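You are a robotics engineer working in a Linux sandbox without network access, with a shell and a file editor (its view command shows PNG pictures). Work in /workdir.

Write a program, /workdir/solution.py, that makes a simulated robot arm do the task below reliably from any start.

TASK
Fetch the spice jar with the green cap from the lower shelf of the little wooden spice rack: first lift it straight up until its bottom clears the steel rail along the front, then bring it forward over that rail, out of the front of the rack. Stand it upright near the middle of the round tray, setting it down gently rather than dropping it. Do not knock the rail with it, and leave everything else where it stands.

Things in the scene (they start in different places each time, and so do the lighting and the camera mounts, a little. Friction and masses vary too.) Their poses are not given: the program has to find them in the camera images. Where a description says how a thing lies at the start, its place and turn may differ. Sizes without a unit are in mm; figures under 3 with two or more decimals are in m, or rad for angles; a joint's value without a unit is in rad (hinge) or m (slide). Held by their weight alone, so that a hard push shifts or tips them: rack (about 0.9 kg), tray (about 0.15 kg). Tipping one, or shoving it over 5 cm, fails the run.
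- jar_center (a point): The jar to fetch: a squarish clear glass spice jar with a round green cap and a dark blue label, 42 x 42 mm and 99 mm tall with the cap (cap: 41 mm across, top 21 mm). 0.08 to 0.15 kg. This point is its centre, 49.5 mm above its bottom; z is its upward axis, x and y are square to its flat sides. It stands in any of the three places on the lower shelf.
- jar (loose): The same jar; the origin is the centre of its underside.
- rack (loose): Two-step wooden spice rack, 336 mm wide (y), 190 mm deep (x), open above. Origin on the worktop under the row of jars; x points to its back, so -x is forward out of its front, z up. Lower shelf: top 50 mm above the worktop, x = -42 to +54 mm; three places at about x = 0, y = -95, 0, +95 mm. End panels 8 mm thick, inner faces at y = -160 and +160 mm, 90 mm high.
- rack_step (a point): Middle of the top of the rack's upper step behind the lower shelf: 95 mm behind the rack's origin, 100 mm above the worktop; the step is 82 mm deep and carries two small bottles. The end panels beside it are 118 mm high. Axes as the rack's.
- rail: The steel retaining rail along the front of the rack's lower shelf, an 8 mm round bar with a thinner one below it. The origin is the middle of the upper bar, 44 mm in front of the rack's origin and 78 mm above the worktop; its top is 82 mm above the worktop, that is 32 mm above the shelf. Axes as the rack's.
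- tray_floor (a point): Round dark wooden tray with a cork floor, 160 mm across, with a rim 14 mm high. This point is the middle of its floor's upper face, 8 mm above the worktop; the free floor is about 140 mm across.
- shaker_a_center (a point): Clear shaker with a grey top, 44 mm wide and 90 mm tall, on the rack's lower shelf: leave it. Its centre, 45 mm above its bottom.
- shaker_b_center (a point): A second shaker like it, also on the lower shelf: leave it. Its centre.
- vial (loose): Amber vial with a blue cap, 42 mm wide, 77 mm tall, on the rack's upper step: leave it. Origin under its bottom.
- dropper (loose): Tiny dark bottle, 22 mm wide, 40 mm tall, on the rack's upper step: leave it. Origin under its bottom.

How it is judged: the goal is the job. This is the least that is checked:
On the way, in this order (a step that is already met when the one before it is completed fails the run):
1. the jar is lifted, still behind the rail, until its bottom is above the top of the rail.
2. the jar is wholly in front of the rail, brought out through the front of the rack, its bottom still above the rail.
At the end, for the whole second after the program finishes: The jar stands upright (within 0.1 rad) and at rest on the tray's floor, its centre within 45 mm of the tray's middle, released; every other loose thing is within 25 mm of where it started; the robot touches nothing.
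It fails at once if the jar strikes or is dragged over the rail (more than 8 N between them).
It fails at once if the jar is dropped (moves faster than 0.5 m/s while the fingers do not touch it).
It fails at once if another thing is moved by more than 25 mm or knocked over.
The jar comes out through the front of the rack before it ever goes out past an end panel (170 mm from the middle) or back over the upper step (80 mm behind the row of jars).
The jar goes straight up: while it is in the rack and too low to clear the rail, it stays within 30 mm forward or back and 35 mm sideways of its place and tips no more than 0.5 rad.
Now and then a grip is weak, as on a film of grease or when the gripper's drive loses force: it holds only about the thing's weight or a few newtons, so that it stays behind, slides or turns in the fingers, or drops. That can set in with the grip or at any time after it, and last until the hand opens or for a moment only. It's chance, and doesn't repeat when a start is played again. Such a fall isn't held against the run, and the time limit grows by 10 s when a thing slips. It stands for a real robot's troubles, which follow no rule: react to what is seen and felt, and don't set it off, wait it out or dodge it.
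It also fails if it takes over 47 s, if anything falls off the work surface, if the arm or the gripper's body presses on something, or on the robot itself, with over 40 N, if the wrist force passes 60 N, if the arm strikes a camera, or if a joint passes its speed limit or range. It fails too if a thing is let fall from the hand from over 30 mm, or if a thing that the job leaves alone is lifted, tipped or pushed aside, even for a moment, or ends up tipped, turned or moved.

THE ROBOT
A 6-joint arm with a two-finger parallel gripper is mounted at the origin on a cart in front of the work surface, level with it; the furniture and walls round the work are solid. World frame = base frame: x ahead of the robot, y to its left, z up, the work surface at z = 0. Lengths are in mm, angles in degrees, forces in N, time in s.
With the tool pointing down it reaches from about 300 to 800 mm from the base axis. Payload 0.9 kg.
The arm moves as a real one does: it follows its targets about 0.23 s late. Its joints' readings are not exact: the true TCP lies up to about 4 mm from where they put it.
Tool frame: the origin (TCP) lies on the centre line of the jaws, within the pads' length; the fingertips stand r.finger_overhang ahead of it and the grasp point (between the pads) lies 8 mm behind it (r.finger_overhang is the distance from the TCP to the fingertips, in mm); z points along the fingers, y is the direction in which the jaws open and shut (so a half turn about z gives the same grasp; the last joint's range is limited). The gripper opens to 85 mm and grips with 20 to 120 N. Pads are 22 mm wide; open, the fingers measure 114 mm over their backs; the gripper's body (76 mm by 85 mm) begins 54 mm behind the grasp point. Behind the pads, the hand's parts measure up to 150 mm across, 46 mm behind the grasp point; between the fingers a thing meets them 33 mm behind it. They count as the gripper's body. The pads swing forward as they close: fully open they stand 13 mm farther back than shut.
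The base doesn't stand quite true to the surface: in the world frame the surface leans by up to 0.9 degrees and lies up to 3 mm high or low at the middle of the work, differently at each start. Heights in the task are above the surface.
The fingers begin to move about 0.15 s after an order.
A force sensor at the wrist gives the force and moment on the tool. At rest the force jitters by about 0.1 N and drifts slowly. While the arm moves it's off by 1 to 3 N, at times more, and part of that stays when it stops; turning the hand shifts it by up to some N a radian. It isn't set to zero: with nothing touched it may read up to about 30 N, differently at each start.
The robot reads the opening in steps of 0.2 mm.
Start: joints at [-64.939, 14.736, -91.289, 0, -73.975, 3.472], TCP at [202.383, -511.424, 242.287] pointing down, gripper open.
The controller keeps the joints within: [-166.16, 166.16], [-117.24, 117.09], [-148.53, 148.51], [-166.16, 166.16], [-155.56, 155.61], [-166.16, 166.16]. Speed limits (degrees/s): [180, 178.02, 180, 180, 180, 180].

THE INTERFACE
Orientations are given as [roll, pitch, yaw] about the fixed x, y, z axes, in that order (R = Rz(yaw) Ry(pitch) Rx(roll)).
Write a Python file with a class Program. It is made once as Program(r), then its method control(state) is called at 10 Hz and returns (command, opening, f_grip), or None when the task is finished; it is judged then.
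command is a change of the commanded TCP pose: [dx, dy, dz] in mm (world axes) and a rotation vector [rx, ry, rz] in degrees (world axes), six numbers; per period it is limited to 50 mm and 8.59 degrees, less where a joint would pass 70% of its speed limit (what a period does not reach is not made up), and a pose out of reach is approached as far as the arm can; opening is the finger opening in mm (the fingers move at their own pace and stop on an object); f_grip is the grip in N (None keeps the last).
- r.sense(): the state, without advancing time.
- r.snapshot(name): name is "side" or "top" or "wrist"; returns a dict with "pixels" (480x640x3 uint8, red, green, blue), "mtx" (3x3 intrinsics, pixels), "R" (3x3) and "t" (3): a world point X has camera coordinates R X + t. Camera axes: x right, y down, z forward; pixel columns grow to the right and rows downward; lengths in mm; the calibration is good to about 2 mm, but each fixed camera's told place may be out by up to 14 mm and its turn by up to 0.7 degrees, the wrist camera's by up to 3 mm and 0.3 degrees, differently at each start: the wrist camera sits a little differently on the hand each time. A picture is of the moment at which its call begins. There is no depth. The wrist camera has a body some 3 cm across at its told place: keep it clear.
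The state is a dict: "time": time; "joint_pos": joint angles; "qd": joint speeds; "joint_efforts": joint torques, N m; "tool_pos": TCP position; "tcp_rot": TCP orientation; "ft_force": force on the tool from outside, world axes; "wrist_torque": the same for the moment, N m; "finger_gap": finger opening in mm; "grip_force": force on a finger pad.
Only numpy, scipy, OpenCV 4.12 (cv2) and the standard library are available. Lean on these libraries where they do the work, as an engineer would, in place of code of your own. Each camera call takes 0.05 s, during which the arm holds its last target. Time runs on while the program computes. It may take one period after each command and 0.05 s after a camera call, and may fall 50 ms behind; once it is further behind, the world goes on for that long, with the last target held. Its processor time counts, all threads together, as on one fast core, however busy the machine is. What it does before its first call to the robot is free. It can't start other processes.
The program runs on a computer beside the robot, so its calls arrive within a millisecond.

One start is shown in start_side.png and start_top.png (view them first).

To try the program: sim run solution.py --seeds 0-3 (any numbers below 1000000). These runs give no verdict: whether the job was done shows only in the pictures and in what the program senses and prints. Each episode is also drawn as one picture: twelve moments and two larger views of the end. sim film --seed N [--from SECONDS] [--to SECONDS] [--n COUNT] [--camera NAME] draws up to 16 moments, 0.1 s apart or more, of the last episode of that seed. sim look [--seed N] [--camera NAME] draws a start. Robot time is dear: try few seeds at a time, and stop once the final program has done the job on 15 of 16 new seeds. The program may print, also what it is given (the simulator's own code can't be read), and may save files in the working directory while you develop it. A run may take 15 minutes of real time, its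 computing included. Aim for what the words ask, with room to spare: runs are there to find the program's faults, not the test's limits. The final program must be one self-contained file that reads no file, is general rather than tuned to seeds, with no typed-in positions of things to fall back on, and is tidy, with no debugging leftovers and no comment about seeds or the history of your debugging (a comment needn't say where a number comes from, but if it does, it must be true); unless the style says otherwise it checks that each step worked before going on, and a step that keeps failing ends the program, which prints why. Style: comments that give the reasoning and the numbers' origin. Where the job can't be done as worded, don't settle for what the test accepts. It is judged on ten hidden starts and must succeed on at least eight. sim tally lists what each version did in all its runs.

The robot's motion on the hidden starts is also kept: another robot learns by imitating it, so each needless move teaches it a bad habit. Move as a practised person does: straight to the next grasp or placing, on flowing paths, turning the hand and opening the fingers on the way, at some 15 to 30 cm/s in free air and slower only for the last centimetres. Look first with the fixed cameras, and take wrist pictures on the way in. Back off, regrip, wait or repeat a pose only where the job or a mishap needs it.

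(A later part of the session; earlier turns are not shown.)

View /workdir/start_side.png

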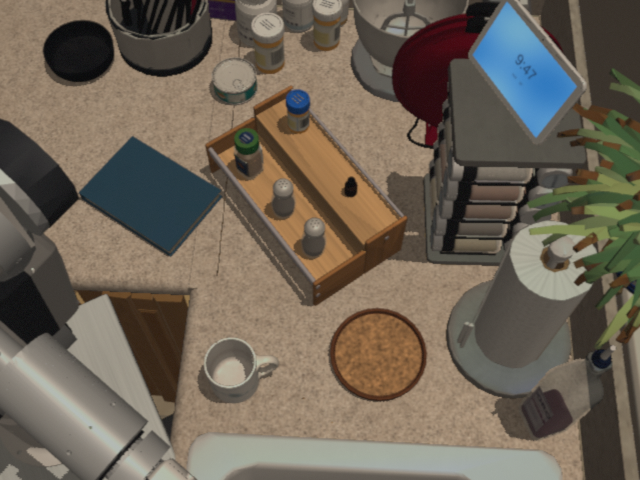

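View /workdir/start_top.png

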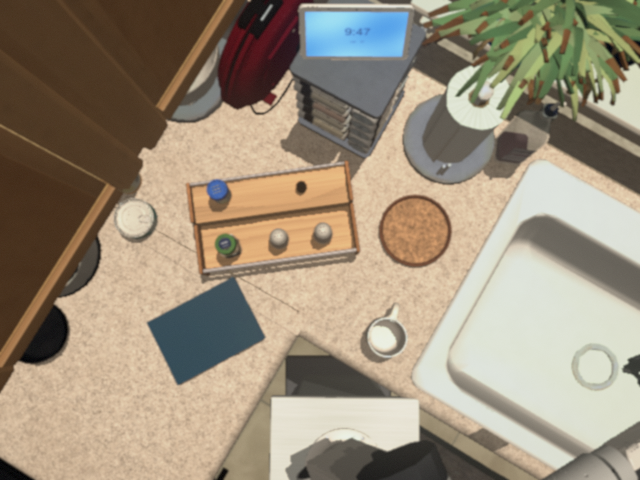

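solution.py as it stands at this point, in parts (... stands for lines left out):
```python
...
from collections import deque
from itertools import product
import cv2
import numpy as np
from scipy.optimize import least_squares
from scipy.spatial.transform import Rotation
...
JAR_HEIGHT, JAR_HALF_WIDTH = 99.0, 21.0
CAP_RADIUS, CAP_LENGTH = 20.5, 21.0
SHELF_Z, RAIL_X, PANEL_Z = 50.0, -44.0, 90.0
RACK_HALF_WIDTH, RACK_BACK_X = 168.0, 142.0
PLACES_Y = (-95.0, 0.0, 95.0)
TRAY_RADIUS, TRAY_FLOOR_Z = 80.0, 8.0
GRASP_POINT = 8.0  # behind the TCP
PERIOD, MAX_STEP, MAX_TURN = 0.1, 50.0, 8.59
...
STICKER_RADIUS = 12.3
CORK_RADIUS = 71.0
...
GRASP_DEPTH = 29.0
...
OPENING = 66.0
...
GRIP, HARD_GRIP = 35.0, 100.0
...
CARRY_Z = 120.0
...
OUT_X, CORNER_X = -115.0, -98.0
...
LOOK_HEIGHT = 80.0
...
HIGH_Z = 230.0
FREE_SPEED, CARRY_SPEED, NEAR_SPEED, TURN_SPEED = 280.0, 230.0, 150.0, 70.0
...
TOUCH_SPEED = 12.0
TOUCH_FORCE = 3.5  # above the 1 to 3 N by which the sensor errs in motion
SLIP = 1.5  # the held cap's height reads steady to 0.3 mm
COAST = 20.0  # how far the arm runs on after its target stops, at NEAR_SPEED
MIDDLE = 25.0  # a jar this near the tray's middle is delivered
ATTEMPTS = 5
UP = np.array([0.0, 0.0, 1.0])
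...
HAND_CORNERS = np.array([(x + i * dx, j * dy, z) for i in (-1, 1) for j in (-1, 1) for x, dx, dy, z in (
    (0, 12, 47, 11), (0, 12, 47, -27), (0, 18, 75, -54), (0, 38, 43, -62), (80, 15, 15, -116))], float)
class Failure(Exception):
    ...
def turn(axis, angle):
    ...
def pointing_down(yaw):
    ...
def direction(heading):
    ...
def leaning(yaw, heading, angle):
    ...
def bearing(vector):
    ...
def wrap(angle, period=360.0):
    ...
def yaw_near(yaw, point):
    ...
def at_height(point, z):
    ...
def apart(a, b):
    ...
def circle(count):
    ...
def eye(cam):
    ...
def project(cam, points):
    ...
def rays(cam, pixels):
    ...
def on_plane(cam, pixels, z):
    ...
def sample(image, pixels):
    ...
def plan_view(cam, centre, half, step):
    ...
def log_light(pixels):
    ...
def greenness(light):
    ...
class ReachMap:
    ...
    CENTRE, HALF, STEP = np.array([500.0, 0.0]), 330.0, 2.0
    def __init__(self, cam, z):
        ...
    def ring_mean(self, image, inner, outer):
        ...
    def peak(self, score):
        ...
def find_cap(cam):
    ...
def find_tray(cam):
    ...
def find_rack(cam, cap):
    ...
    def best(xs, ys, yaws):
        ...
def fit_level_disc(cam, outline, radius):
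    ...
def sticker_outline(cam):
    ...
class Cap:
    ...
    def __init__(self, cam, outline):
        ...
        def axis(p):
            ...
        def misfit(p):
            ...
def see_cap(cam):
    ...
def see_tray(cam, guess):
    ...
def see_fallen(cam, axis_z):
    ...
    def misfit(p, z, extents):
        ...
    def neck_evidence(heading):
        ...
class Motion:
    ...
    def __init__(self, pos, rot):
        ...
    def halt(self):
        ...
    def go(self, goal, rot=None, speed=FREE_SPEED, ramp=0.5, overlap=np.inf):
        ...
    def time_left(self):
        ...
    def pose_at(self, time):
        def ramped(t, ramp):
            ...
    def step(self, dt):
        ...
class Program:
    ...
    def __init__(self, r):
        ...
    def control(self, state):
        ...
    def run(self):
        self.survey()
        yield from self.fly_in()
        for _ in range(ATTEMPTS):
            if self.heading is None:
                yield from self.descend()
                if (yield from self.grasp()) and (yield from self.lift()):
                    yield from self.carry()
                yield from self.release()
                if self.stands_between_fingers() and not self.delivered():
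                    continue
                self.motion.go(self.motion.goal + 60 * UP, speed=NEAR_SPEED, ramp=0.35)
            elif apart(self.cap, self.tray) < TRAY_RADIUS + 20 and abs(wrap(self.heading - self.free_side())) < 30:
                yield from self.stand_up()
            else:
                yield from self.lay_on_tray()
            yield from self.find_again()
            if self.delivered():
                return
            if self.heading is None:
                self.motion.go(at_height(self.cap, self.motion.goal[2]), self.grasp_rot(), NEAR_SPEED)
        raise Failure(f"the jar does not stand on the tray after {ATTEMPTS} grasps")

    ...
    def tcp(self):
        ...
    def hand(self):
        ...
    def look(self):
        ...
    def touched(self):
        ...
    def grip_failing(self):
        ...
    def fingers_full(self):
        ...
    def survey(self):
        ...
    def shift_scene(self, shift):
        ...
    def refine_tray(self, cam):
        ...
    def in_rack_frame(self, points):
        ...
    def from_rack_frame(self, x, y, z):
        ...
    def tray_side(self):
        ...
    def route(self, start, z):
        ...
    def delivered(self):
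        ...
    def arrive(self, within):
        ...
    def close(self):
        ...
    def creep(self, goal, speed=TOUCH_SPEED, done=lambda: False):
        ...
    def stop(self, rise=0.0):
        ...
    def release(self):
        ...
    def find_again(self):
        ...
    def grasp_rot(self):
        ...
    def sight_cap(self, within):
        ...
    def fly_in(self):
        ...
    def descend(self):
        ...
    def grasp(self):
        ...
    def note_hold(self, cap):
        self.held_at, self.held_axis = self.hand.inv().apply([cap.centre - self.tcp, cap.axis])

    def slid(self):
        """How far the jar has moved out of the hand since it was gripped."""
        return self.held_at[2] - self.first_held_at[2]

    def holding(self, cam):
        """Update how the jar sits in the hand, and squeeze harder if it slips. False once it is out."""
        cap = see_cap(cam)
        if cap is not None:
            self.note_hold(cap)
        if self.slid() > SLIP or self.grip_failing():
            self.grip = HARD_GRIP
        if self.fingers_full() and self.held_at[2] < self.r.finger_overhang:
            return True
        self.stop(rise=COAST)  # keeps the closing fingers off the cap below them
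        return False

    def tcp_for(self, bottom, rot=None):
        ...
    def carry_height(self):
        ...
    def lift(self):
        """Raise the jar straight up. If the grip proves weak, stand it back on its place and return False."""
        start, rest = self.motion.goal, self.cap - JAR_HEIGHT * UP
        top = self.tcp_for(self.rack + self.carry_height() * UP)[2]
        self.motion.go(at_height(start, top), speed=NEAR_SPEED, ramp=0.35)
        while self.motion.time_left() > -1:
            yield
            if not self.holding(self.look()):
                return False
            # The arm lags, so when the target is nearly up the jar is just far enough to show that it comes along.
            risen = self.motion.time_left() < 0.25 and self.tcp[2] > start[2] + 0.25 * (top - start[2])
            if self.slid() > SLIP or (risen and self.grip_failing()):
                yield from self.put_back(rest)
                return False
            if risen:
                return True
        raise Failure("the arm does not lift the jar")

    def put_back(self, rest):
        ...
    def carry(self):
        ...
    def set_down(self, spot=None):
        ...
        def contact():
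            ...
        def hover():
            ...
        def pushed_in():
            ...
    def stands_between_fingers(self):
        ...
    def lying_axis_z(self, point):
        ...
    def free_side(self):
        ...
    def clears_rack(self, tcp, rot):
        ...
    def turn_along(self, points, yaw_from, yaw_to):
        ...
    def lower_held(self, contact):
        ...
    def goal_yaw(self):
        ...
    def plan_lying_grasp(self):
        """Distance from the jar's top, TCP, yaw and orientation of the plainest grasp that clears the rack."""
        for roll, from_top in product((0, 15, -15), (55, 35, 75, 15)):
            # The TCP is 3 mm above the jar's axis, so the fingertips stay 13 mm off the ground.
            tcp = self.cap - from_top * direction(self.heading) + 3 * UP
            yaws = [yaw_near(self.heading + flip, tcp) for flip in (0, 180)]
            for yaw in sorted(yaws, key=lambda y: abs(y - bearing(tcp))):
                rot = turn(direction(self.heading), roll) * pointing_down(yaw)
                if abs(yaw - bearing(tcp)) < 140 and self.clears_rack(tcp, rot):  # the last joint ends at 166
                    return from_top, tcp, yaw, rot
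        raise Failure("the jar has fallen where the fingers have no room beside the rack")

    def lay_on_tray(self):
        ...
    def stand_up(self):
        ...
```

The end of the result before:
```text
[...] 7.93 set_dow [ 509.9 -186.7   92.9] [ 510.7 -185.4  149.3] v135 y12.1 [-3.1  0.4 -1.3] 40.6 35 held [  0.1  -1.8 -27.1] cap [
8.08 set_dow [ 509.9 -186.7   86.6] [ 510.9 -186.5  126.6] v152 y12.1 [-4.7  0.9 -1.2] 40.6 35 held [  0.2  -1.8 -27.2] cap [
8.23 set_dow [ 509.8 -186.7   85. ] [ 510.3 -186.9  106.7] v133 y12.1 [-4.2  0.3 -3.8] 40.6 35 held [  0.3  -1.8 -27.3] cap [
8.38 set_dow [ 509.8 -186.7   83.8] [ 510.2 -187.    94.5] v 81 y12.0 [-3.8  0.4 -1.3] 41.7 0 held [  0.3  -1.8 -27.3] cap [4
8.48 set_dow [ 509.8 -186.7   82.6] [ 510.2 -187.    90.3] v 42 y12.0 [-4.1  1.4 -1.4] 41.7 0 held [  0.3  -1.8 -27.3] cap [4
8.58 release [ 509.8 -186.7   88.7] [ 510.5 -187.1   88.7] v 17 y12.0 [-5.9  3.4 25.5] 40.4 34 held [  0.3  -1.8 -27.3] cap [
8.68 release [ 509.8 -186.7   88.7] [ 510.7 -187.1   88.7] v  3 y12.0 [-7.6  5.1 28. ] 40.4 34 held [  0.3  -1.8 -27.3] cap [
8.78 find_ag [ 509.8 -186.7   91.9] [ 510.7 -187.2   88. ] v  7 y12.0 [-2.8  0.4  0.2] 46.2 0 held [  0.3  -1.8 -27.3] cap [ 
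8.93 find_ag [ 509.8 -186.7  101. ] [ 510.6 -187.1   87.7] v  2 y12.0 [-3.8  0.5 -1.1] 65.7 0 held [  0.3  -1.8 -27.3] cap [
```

```bash
cd /workdir; mv data/r_* lying/; python3 - <<'E'
s=open('solution.py').read()
def rep(a,b):
    global s
    assert s.count(a)==1,(s.count(a),a); s=s.replace(a,b)
rep('''            # The arm lags, so when the target is nearly up the jar is just far enough to show that it comes along.
            risen = self.motion.time_left() < 0.25 and self.tcp[2] > start[2] + 0.25 * (top - start[2])
            if self.slid() > SLIP or (risen and self.grip_failing()):
                yield from self.put_back(rest)
                return False
            if risen:
                return True
''','''            if self.slipping():
                yield from self.put_back(rest)
                return False
            # The arm follows its target's path late: once the target is all but up and the jar is seen
            # to come along, the next stroke can start and still moves the jar only above the rail.
            if self.motion.time_left() < 0.25 and self.tcp[2] > start[2] + 0.25 * (top - start[2]):
                return True
''')
rep('''        if self.slid() > SLIP or self.grip_failing():
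            self.grip = HARD_GRIP
''','''        if self.slipping() and self.grip < HARD_GRIP:
            print(f"The grip slips at {self.state['time']:.1f} s; squeezing harder.")
            self.grip = HARD_GRIP
''')
rep('''    def holding(self, cam):''','''    def slipping(self):
        return self.slid() > SLIP or self.grip_failing()

    def holding(self, cam):''')
rep('''            if self.delivered():
                return
''','''            if self.delivered():
                print(f"The jar stands {apart(self.cap, self.tray):.0f} mm from the tray's middle; grasps: {attempt}.")
                return
''')
rep("for _ in range(ATTEMPTS):","for attempt in range(1, ATTEMPTS + 1):")
rep("the jar has fallen where the fingers have no room beside the rack","the jar has fallen in or beside the rack, where the fingers have no room")
rep("                    continue\n                self.motion.go(self.motion.goal + 60 * UP, speed=NEAR_SPEED, ramp=0.35)","                    continue  # opening the hand may have cured a weak grip: take the jar again as it stands\n                self.motion.go(self.motion.goal + 60 * UP, speed=NEAR_SPEED, ramp=0.35)  # fingertips clear of the cap")
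open('solution.py','w').write(s)
E
python3 -m pyflakes solution.py 2>&1 | head; awk 'length>120' solution.py; wc -l solution.py; sed -n '/^class Program/,$p' solution.py
```

```text
879 solution.py
class Program:
    """The steps are generators: each yield is one control period."""

    def __init__(self, r):
        self.r = r
        self.state = r.sense()
        self.motion = Motion(self.tcp, self.hand)
        self.opening, self.grip = OPENING, GRIP
        self.forces = deque(maxlen=8)
        self.looked = False
        self.rack = self.rack_yaw = self.tray = None  # the scene, as well as it is known so far
        self.levelled = self.tray_seen = False
        self.cap = self.jar_yaw = None  # the jar where it stands
        self.heading = None  # from bottom to cap if the jar lies on its side, else None
        self.held_at = self.first_held_at = self.held_axis = None  # the held cap, in the tool frame
        self.job = self.run()

    def control(self, state):
        self.state, self.looked = state, False
        self.forces.append(state["ft_force"][2])
        try:
            next(self.job)
        except StopIteration:
            return None
        except Failure as failure:
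            print("Stopped:", failure)
            return None
        # A picture holds the arm for half a period; making that up keeps the speed even.
        return self.motion.step(PERIOD * (1.5 if self.looked else 1.0)), self.opening, self.grip

    def run(self):
        self.survey()
        yield from self.fly_in()
        for attempt in range(1, ATTEMPTS + 1):
            if self.heading is None:
                yield from self.descend()
                if (yield from self.grasp()) and (yield from self.lift()):
                    yield from self.carry()
                yield from self.release()
                if self.stands_between_fingers() and not self.delivered():
                    continue  # opening the hand may have cured a weak grip: take the jar again as it stands
                self.motion.go(self.motion.goal + 60 * UP, speed=NEAR_SPEED, ramp=0.35)  # fingertips clear of the cap
            elif apart(self.cap, self.tray) < TRAY_RADIUS + 20 and abs(wrap(self.heading - self.free_side())) < 30:
                yield from self.stand_up()
            else:
                yield from self.lay_on_tray()
            yield from self.find_again()
            if self.delivered():
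                print(f"The jar stands {apart(self.cap, self.tray):.0f} mm from the tray's middle; grasps: {attempt}.")
                return
            if self.heading is None:
                self.motion.go(at_height(self.cap, self.motion.goal[2]), self.grasp_rot(), NEAR_SPEED)
        raise Failure(f"the jar does not stand on the tray after {ATTEMPTS} grasps")

    # ---- senses

    @property
    def tcp(self):
        return np.array(self.state["tool_pos"])

    @property
    def hand(self):
        return Rotation.from_euler("xyz", self.state["tcp_rot"], degrees=True)

    def look(self):
        self.looked = True
        return self.r.snapshot("wrist")

    def touched(self):
        """A sudden upward force; the sensor's offset and drift are in the median of the readings before."""
        *before, now = self.forces
        return now - np.median(before) > TOUCH_FORCE

    def grip_failing(self):
        return self.state["grip_force"] < 0.6 * GRIP

    def fingers_full(self):
        return self.state["finger_gap"] > 30

    # ---- the scene

    def survey(self):
        """First fix of jar, rack and tray from the fixed cameras."""
        top, side = self.r.snapshot("top"), self.r.snapshot("side")
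        self.cap, cap_contrast = find_cap(top)
        self.tray, tray_contrast = find_tray(top)
        if cap_contrast < 0.06 or tray_contrast < 0.2:  # under half of what the weakest pictures give
            raise Failure("the top camera does not show both the jar and the tray")
        place, self.rack_yaw = find_rack(top, self.cap)
        self.rack = self.cap - turn(UP, self.rack_yaw).apply(place)
        self.jar_yaw = self.rack_yaw
        # Each camera's mounting error shifts all it sees by up to 30 mm, so the mean of the two is the better fix.
        disagreement = find_tray(side)[0] - self.tray
        if np.linalg.norm(disagreement) < 60:
            self.shift_scene(disagreement / 2)

    def shift_scene(self, shift):
        self.cap, self.rack, self.tray = self.cap + shift, self.rack + shift, self.tray + shift

    def refine_tray(self, cam):
        if apart(self.tcp, self.tray) < 100:
            seen = see_tray(cam, self.tray)
            # The worktop's lean and the arm's error put the tray up to 10 mm off the rack's level, no more.
            if seen is not None and abs(seen[2] - self.rack[2] - TRAY_FLOOR_Z) < 10:
                self.tray, self.tray_seen = seen, True

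    def in_rack_frame(self, points):
        return turn(UP, -self.rack_yaw).apply(points - self.rack)

    def from_rack_frame(self, x, y, z):
        return self.rack + turn(UP, self.rack_yaw).apply([x, y, z])

    def tray_side(self):
        return np.sign(self.in_rack_frame(self.tray)[1])

    def route(self, start, z):
        """Way points to above the tray: out of the rack's front if in it, and round its corner if not past it."""
        x, y, _ = self.in_rack_frame(start)
        points = []
        if self.tray_side() * y < RACK_HALF_WIDTH:
            if x > RAIL_X:
                points.append(self.from_rack_frame(OUT_X, y, z))
            points.append(self.from_rack_frame(CORNER_X, self.tray_side() * RACK_HALF_WIDTH, z))
        return points + [at_height(self.tray, self.rack[2] + z)]

    def delivered(self):
        return self.heading is None and apart(self.cap, self.tray) < MIDDLE

    # ---- steps shared by all grasps

    def arrive(self, within):
        while self.motion.time_left() > 0 or np.linalg.norm(self.tcp - self.motion.goal) > within:
            if self.motion.time_left() < -1.5:
                raise Failure("the arm does not reach its target")
            yield

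    def close(self):
        """Shut the fingers. True if they hold something of the jar's width firmly."""
        self.opening, self.grip = 0.0, GRIP
        for _ in range(12):
            gap = self.state["finger_gap"]
            yield
            stalled = gap < OPENING - 8 and gap - self.state["finger_gap"] < 0.5
            if stalled or self.state["grip_force"] > 0.8 * GRIP:
                break
        return self.fingers_full() and not self.grip_failing()

    def creep(self, goal, speed=TOUCH_SPEED, done=lambda: False):
        """Go on slowly to goal. True as soon as the wrist feels a touch or done() holds."""
        self.motion.go(goal, speed=speed, ramp=0.1, overlap=0.15)
        while self.motion.time_left() > -0.4:
            yield
            if self.touched() or done():
                self.stop()
                return True
        return False

    def stop(self, rise=0.0):
        """Break off the motion at the height the lagging arm has reached, or this much above it."""
        self.motion.halt()
        self.motion.go(at_height(self.motion.pos, self.tcp[2] + rise), ramp=0.05)

    def release(self):
        self.opening = OPENING
        for _ in range(15):
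            yield
            if self.state["finger_gap"] > 2 * JAR_HALF_WIDTH + 2 and self.state["grip_force"] < 1:
                return
        raise Failure("the fingers do not open")

    def find_again(self):
        """See where and how the jar has come to rest, rising for a wider view if need be."""
        for z in (None, HIGH_Z, HIGH_Z + 100):
            if z is not None:
                self.motion.go(at_height(self.motion.goal, max(z, self.motion.goal[2])))
            yield from self.arrive(within=10.0 if z is None else 3.0)
            cam = self.look()
            cap = see_cap(cam)
            if cap is not None and cap.tilt < 12:
                self.cap, self.jar_yaw, self.heading = cap.centre, cap.yaw, None
                return
            fallen = see_fallen(cam, self.lying_axis_z) if self.tcp[2] > HIGH_Z - 15 else None
            if fallen is not None:
                self.cap, self.heading = fallen
                return
            yield
        raise Failure("the jar is out of sight, or leans on something")

    # ---- the standing jar

    def grasp_rot(self):
        """Pads square to the jar's sides, and of those turns the one with the jaws most nearly along the shelf."""
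        return pointing_down(self.rack_yaw + wrap(self.jar_yaw - self.rack_yaw, 90.0))

    def sight_cap(self, within):
        """Where a picture taken on the move puts the standing jar's cap, and its yaw; None if not near there."""
        cam = self.look()
        cap = see_cap(cam)
        if cap is None:
            return None
        # Sideways motion smears the sticker and spoils its size; then the height known so far is the better one.
        steady = apart(self.motion.pos, self.tcp) < 15
        z = np.clip(cap.centre[2], self.cap[2] - 4, self.cap[2] + 4) if steady else self.cap[2]
        centre = on_plane(cam, project(cam, cap.centre[None]), z)[0]
        return (centre, cap.yaw) if apart(centre, self.cap) < within else None

    def fly_in(self):
        """Swing over to the jar until the wrist camera has it, and correct the whole scene by that sight."""
        self.motion.go(self.cap + LOOK_HEIGHT * UP, self.grasp_rot(), ramp=0.6)
        while self.motion.time_left() > -1.5:
            sight = self.sight_cap(within=50) if apart(self.tcp, self.cap) < 135 else None
            if sight is not None:
                self.shift_scene(sight[0] - self.cap)
                self.jar_yaw = sight[1]
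                self.motion.go(self.cap + LOOK_HEIGHT * UP, self.grasp_rot(), NEAR_SPEED, ramp=0.35)
                return
            yield
        raise Failure("the wrist camera does not find the jar's cap")

    def descend(self):
        """Lower the open fingers round the jar, steering by wrist pictures until they near the cap."""
        self.motion.go(self.cap - GRASP_DEPTH * UP, self.grasp_rot(), NEAR_SPEED, ramp=0.45, overlap=0.35)
        yield
        while self.tcp[2] > self.cap[2] + 25 and self.motion.time_left() > -1:
            sight = self.sight_cap(within=15)
            if sight is not None:
                self.cap, self.jar_yaw = sight
                self.motion.go(self.cap - GRASP_DEPTH * UP, self.grasp_rot(), NEAR_SPEED, ramp=0.3)
            yield
        yield from self.arrive(within=12.0)  # the arm covers the rest before the fingers meet the jar

    def grasp(self):
        """Grip the jar and note how it sits in the hand. False if the grip is not good."""
        if not (yield from self.close()):
            return False
        cap = see_cap(self.look())
        if cap is None:
            return False
        if not self.levelled:  # this close and still, the cap gives the shelf's true height
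            self.shift_scene((cap.centre[2] - JAR_HEIGHT - SHELF_Z - self.rack[2]) * UP)
            self.levelled = True
        self.cap = cap.centre
        self.note_hold(cap)
        self.first_held_at = self.held_at
        return True

    def note_hold(self, cap):
        self.held_at, self.held_axis = self.hand.inv().apply([cap.centre - self.tcp, cap.axis])

    def slid(self):
        """How far the jar has moved out of the hand since it was gripped."""
        return self.held_at[2] - self.first_held_at[2]

    def slipping(self):
        return self.slid() > SLIP or self.grip_failing()

    def holding(self, cam):
        """Update how the jar sits in the hand, and squeeze harder if it slips. False once it is out."""
        cap = see_cap(cam)
        if cap is not None:
            self.note_hold(cap)
        if self.slipping() and self.grip < HARD_GRIP:
            print(f"The grip slips at {self.state['time']:.1f} s; squeezing harder.")
            self.grip = HARD_GRIP
        if self.fingers_full() and self.held_at[2] < self.r.finger_overhang:
            return True
        self.stop(rise=COAST)  # keeps the closing fingers off the cap below them
        return False

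    def tcp_for(self, bottom, rot=None):
        """Where the TCP has to be for the held jar's bottom to be at this point."""
        return bottom + JAR_HEIGHT * UP - (self.motion.goal_rot if rot is None else rot).apply(self.held_at)

    def carry_height(self):
        """A jar that is on the tray already need only be lifted a little."""
        return TRAY_FLOOR_Z + 35 if apart(self.cap, self.tray) < TRAY_RADIUS else CARRY_Z

    def lift(self):
        """Raise the jar straight up. If the grip proves weak, stand it back on its place and return False."""
        start, rest = self.motion.goal, self.cap - JAR_HEIGHT * UP
        top = self.tcp_for(self.rack + self.carry_height() * UP)[2]
        self.motion.go(at_height(start, top), speed=NEAR_SPEED, ramp=0.35)
        while self.motion.time_left() > -1:
            yield
            if not self.holding(self.look()):
                return False
            if self.slipping():
                yield from self.put_back(rest)
                return False
            # The arm follows its target's path late: once the target is all but up and the jar is seen
            # to come along, the next stroke can start and still moves the jar only above the rail.
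            if self.motion.time_left() < 0.25 and self.tcp[2] > start[2] + 0.25 * (top - start[2]):
                return True
        raise Failure("the arm does not lift the jar")

    def put_back(self, rest):
        """Coast to a stop first: the jar may slide on meanwhile, and only then is its height in the hand known."""
        self.stop(rise=min(COAST, self.motion.pos[2] - self.tcp[2]))
        for _ in range(2):
            yield
            if not self.holding(self.look()):
                return
        if self.tcp[2] > self.tcp_for(rest)[2] + SLIP:
            yield from self.set_down(rest)

    def carry(self):
        """Bring the jar out over the rail, round the rack's corner and down onto the tray."""
        for point in self.route(self.cap, self.carry_height()):
            self.motion.go(self.tcp_for(point), speed=CARRY_SPEED, ramp=0.45, overlap=0.45)
        made_up = self.slid()
        while self.motion.time_left() > 0.45:
            yield
            cam = self.look()
            if not self.holding(cam):
                return
            if self.slid() > made_up + SLIP:  # keep the jar's bottom at its height
                self.motion.go(self.motion.goal + (self.slid() - made_up) * UP, ramp=0.2)
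                made_up = self.slid()
            self.refine_tray(cam)
        yield from self.set_down()

    def set_down(self, spot=None):
        """Lower the jar onto the spot, by default the tray's middle, until it stands there."""
        rot = self.motion.goal_rot
        axis = rot.apply(self.held_axis)
        if axis[2] < np.cos(np.radians(5)):  # it has turned in the fingers: turn the hand to match
            rot = Rotation.align_vectors([UP], [axis])[0] * rot

        def contact():
            return self.tcp_for(self.tray if spot is None else spot, rot)

        def hover():
            """Where the quick part ends: seen heights are good to 2 mm, an unseen tray's to 7 mm."""
            return contact() + (4 if self.tray_seen or spot is not None else 10) * UP

        def pushed_in():
            """A weak grip passes on no force, but then the jar slides up between the pads."""
            overdue = self.tcp[2] < expected[2] - 2
            return overdue and (not self.holding(self.look()) or self.slid() < slid_before - SLIP)

        self.motion.go(hover(), rot, NEAR_SPEED, ramp=0.45, overlap=0.45)
        while self.motion.time_left() > 0.15:
            yield
            cam = self.look()
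            if not self.holding(cam):
                return
            if self.tcp[2] < contact()[2] + 1:  # it has slid down onto its spot
                self.stop()
                return
            if spot is None:
                self.refine_tray(cam)
            if hover()[2] > self.motion.goal[2] + 2:  # it hangs lower now and would land early: no delay
                self.motion.go(hover(), ramp=0.05)
            elif self.motion.time_left() > 0.45:
                self.motion.go(hover(), speed=NEAR_SPEED, ramp=0.25)
        expected, slid_before = contact(), self.slid()
        if not (yield from self.creep(expected - 15 * UP, done=pushed_in)):
            raise Failure("the jar finds nothing to stand on")

    def stands_between_fingers(self):
        cap = see_cap(self.look())
        if cap is None or cap.tilt > 10 or apart(cap.centre, self.motion.goal) > 8:
            return False
        self.cap, self.jar_yaw = cap.centre, cap.yaw
        return True

    # ---- a jar that has fallen on its side

    def lying_axis_z(self, point):
        ground = self.tray[2] if apart(point, self.tray) < TRAY_RADIUS + 25 else self.rack[2]
        return ground + JAR_HALF_WIDTH

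    def free_side(self):
        """Heading from the tray away from the rack, square to the arm: the wrist can lean far that way."""
        return bearing(self.tray) + 90 * self.tray_side()

    def clears_rack(self, tcp, rot):
        """The rack counts as a block as high as its panels, and behind the rail as high as the vial's top."""
        x, y, z = self.in_rack_frame(tcp + rot.apply(HAND_CORNERS)).T
        over = (x > RAIL_X - 4) & (x < RACK_BACK_X) & (np.abs(y) < RACK_HALF_WIDTH + 4)
        return not np.any(over & (z < np.where(x > RAIL_X + 14, 180, PANEL_Z)))

    def turn_along(self, points, yaw_from, yaw_to):
        """Follow the points while the hand turns the way the last joint's range allows, even past a half turn."""
        for point, yaw in zip(points, np.linspace(yaw_from, yaw_to, len(points) + 1)[1:]):
            self.motion.go(point, pointing_down(yaw), CARRY_SPEED, overlap=0.5)

    def lower_held(self, contact):
        """Put the held jar down and let go. Its sticker may be out of view, so the last 12 mm go by feel."""
        self.motion.go(contact + 12 * UP, speed=NEAR_SPEED, overlap=0.3)
        while self.motion.time_left() > 0.15 and self.fingers_full():
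            yield
        if not (yield from self.creep(contact - 12 * UP, done=lambda: not self.fingers_full())):
            print("No touch felt where the tray's floor is; the grip may be weak.")
        yield from self.release()

    def goal_yaw(self):
        return yaw_near(bearing(self.motion.goal_rot.apply([1.0, 0.0, 0.0])), self.motion.goal)

    def plan_lying_grasp(self):
        """Distance from the jar's top, TCP, yaw and orientation of the plainest grasp that clears the rack."""
        for roll, from_top in product((0, 15, -15), (55, 35, 75, 15)):
            # The TCP is 3 mm above the jar's axis, so the fingertips stay 13 mm off the ground.
            tcp = self.cap - from_top * direction(self.heading) + 3 * UP
            yaws = [yaw_near(self.heading + flip, tcp) for flip in (0, 180)]
            for yaw in sorted(yaws, key=lambda y: abs(y - bearing(tcp))):
                rot = turn(direction(self.heading), roll) * pointing_down(yaw)
                if abs(yaw - bearing(tcp)) < 140 and self.clears_rack(tcp, rot):  # the last joint ends at 166
                    return from_top, tcp, yaw, rot
        raise Failure("the jar has fallen in or beside the rack, where the fingers have no room")

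    def lay_on_tray(self):
        """Take the fallen jar from above, which needs least room, and lay it on the tray, cap to the free side."""
        from_top, tcp, yaw, rot = self.plan_lying_grasp()
        halfway = (self.motion.goal + at_height(tcp, HIGH_Z)) / 2
        self.turn_along([halfway, at_height(tcp, HIGH_Z)], self.goal_yaw(), yaw)
        # Away from the tray, things not in the scene's model may stand close by, so the hand feels its way.
        on_tray = apart(tcp, self.tray) < TRAY_RADIUS
        self.motion.go(tcp + (8 if on_tray else 80) * UP, rot, NEAR_SPEED, overlap=0.3)
        while self.motion.time_left() > 0.15:
            yield
        if (yield from self.creep(tcp, 2 * TOUCH_SPEED)):
            if self.tcp[2] > tcp[2] + 15:
                self.motion.go(at_height(tcp, HIGH_Z), speed=NEAR_SPEED)
                yield from self.arrive(within=10.0)
                raise Failure("something stands in the way of the fallen jar")
            self.motion.go(self.motion.goal + 5 * UP, ramp=0.1)
        if (yield from self.close()):
            contact = (self.tray + (self.motion.goal[2] - self.cap[2] + JAR_HALF_WIDTH) * UP
                       + (JAR_HEIGHT / 2 - from_top) * direction(self.free_side()))
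            end_yaw = yaw_near(self.free_side() + yaw - self.heading, self.tray)
            self.motion.go(at_height(tcp, HIGH_Z - 50), speed=NEAR_SPEED)
            points = self.route(tcp, HIGH_Z - 50)
            self.turn_along([(self.motion.goal + points[0]) / 2] + points, yaw, end_yaw)
            yield from self.lower_held(contact)
        else:
            yield from self.release()
        self.motion.go(at_height(self.motion.goal, HIGH_Z), speed=NEAR_SPEED)
        self.motion.go(self.motion.goal, pointing_down(self.goal_yaw()), overlap=0.5)

    def stand_up(self):
        """Right the jar that lies on the tray: grip its cap leaning 45 degrees one way, set it down leaning the other.

        A half turn in between keeps the wrist over the free side both times.
        """
        yaw, end_yaw = yaw_near(self.heading, self.tray), yaw_near(self.free_side() + 180, self.tray)
        rot, end_rot = leaning(yaw, yaw, 45), leaning(end_yaw, end_yaw, -45)
        # The grasp point is 15 mm from the top, and 7 mm above the axis to keep the pads' corners off the floor.
        tcp = self.cap - 15 * direction(yaw) + 7 * UP + rot.apply(GRASP_POINT * UP)
        bottom = rot.inv().apply(self.cap - JAR_HEIGHT * direction(yaw) - tcp)
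        high = at_height(self.tray, HIGH_Z)
        self.turn_along([self.motion.goal, high], self.goal_yaw(), yaw)
        self.motion.go(tcp + 70 * UP, rot, NEAR_SPEED, overlap=0.5)
        self.motion.go(tcp + 8 * UP, speed=NEAR_SPEED, overlap=0.3)
        while self.motion.time_left() > 0.15:
            yield
        if (yield from self.creep(tcp, 2 * TOUCH_SPEED)):
            self.motion.go(self.motion.goal + 5 * UP, ramp=0.1)
        if (yield from self.close()):
            self.motion.go(tcp + 60 * UP, speed=NEAR_SPEED)
            self.motion.go(high, pointing_down(yaw), NEAR_SPEED, overlap=0.5)
            self.turn_along([high, high], yaw, end_yaw)
            contact = self.tray - end_rot.apply(bottom)
            self.motion.go(contact + 60 * UP, end_rot, NEAR_SPEED, overlap=0.5)
            yield from self.lower_held(contact)
            yaw = end_yaw
        else:
            yield from self.release()
        self.motion.go(self.motion.goal - self.motion.goal_rot.apply(50 * UP), speed=NEAR_SPEED, ramp=0.35)
        self.motion.go(high, pointing_down(yaw), NEAR_SPEED, overlap=0.25)
```

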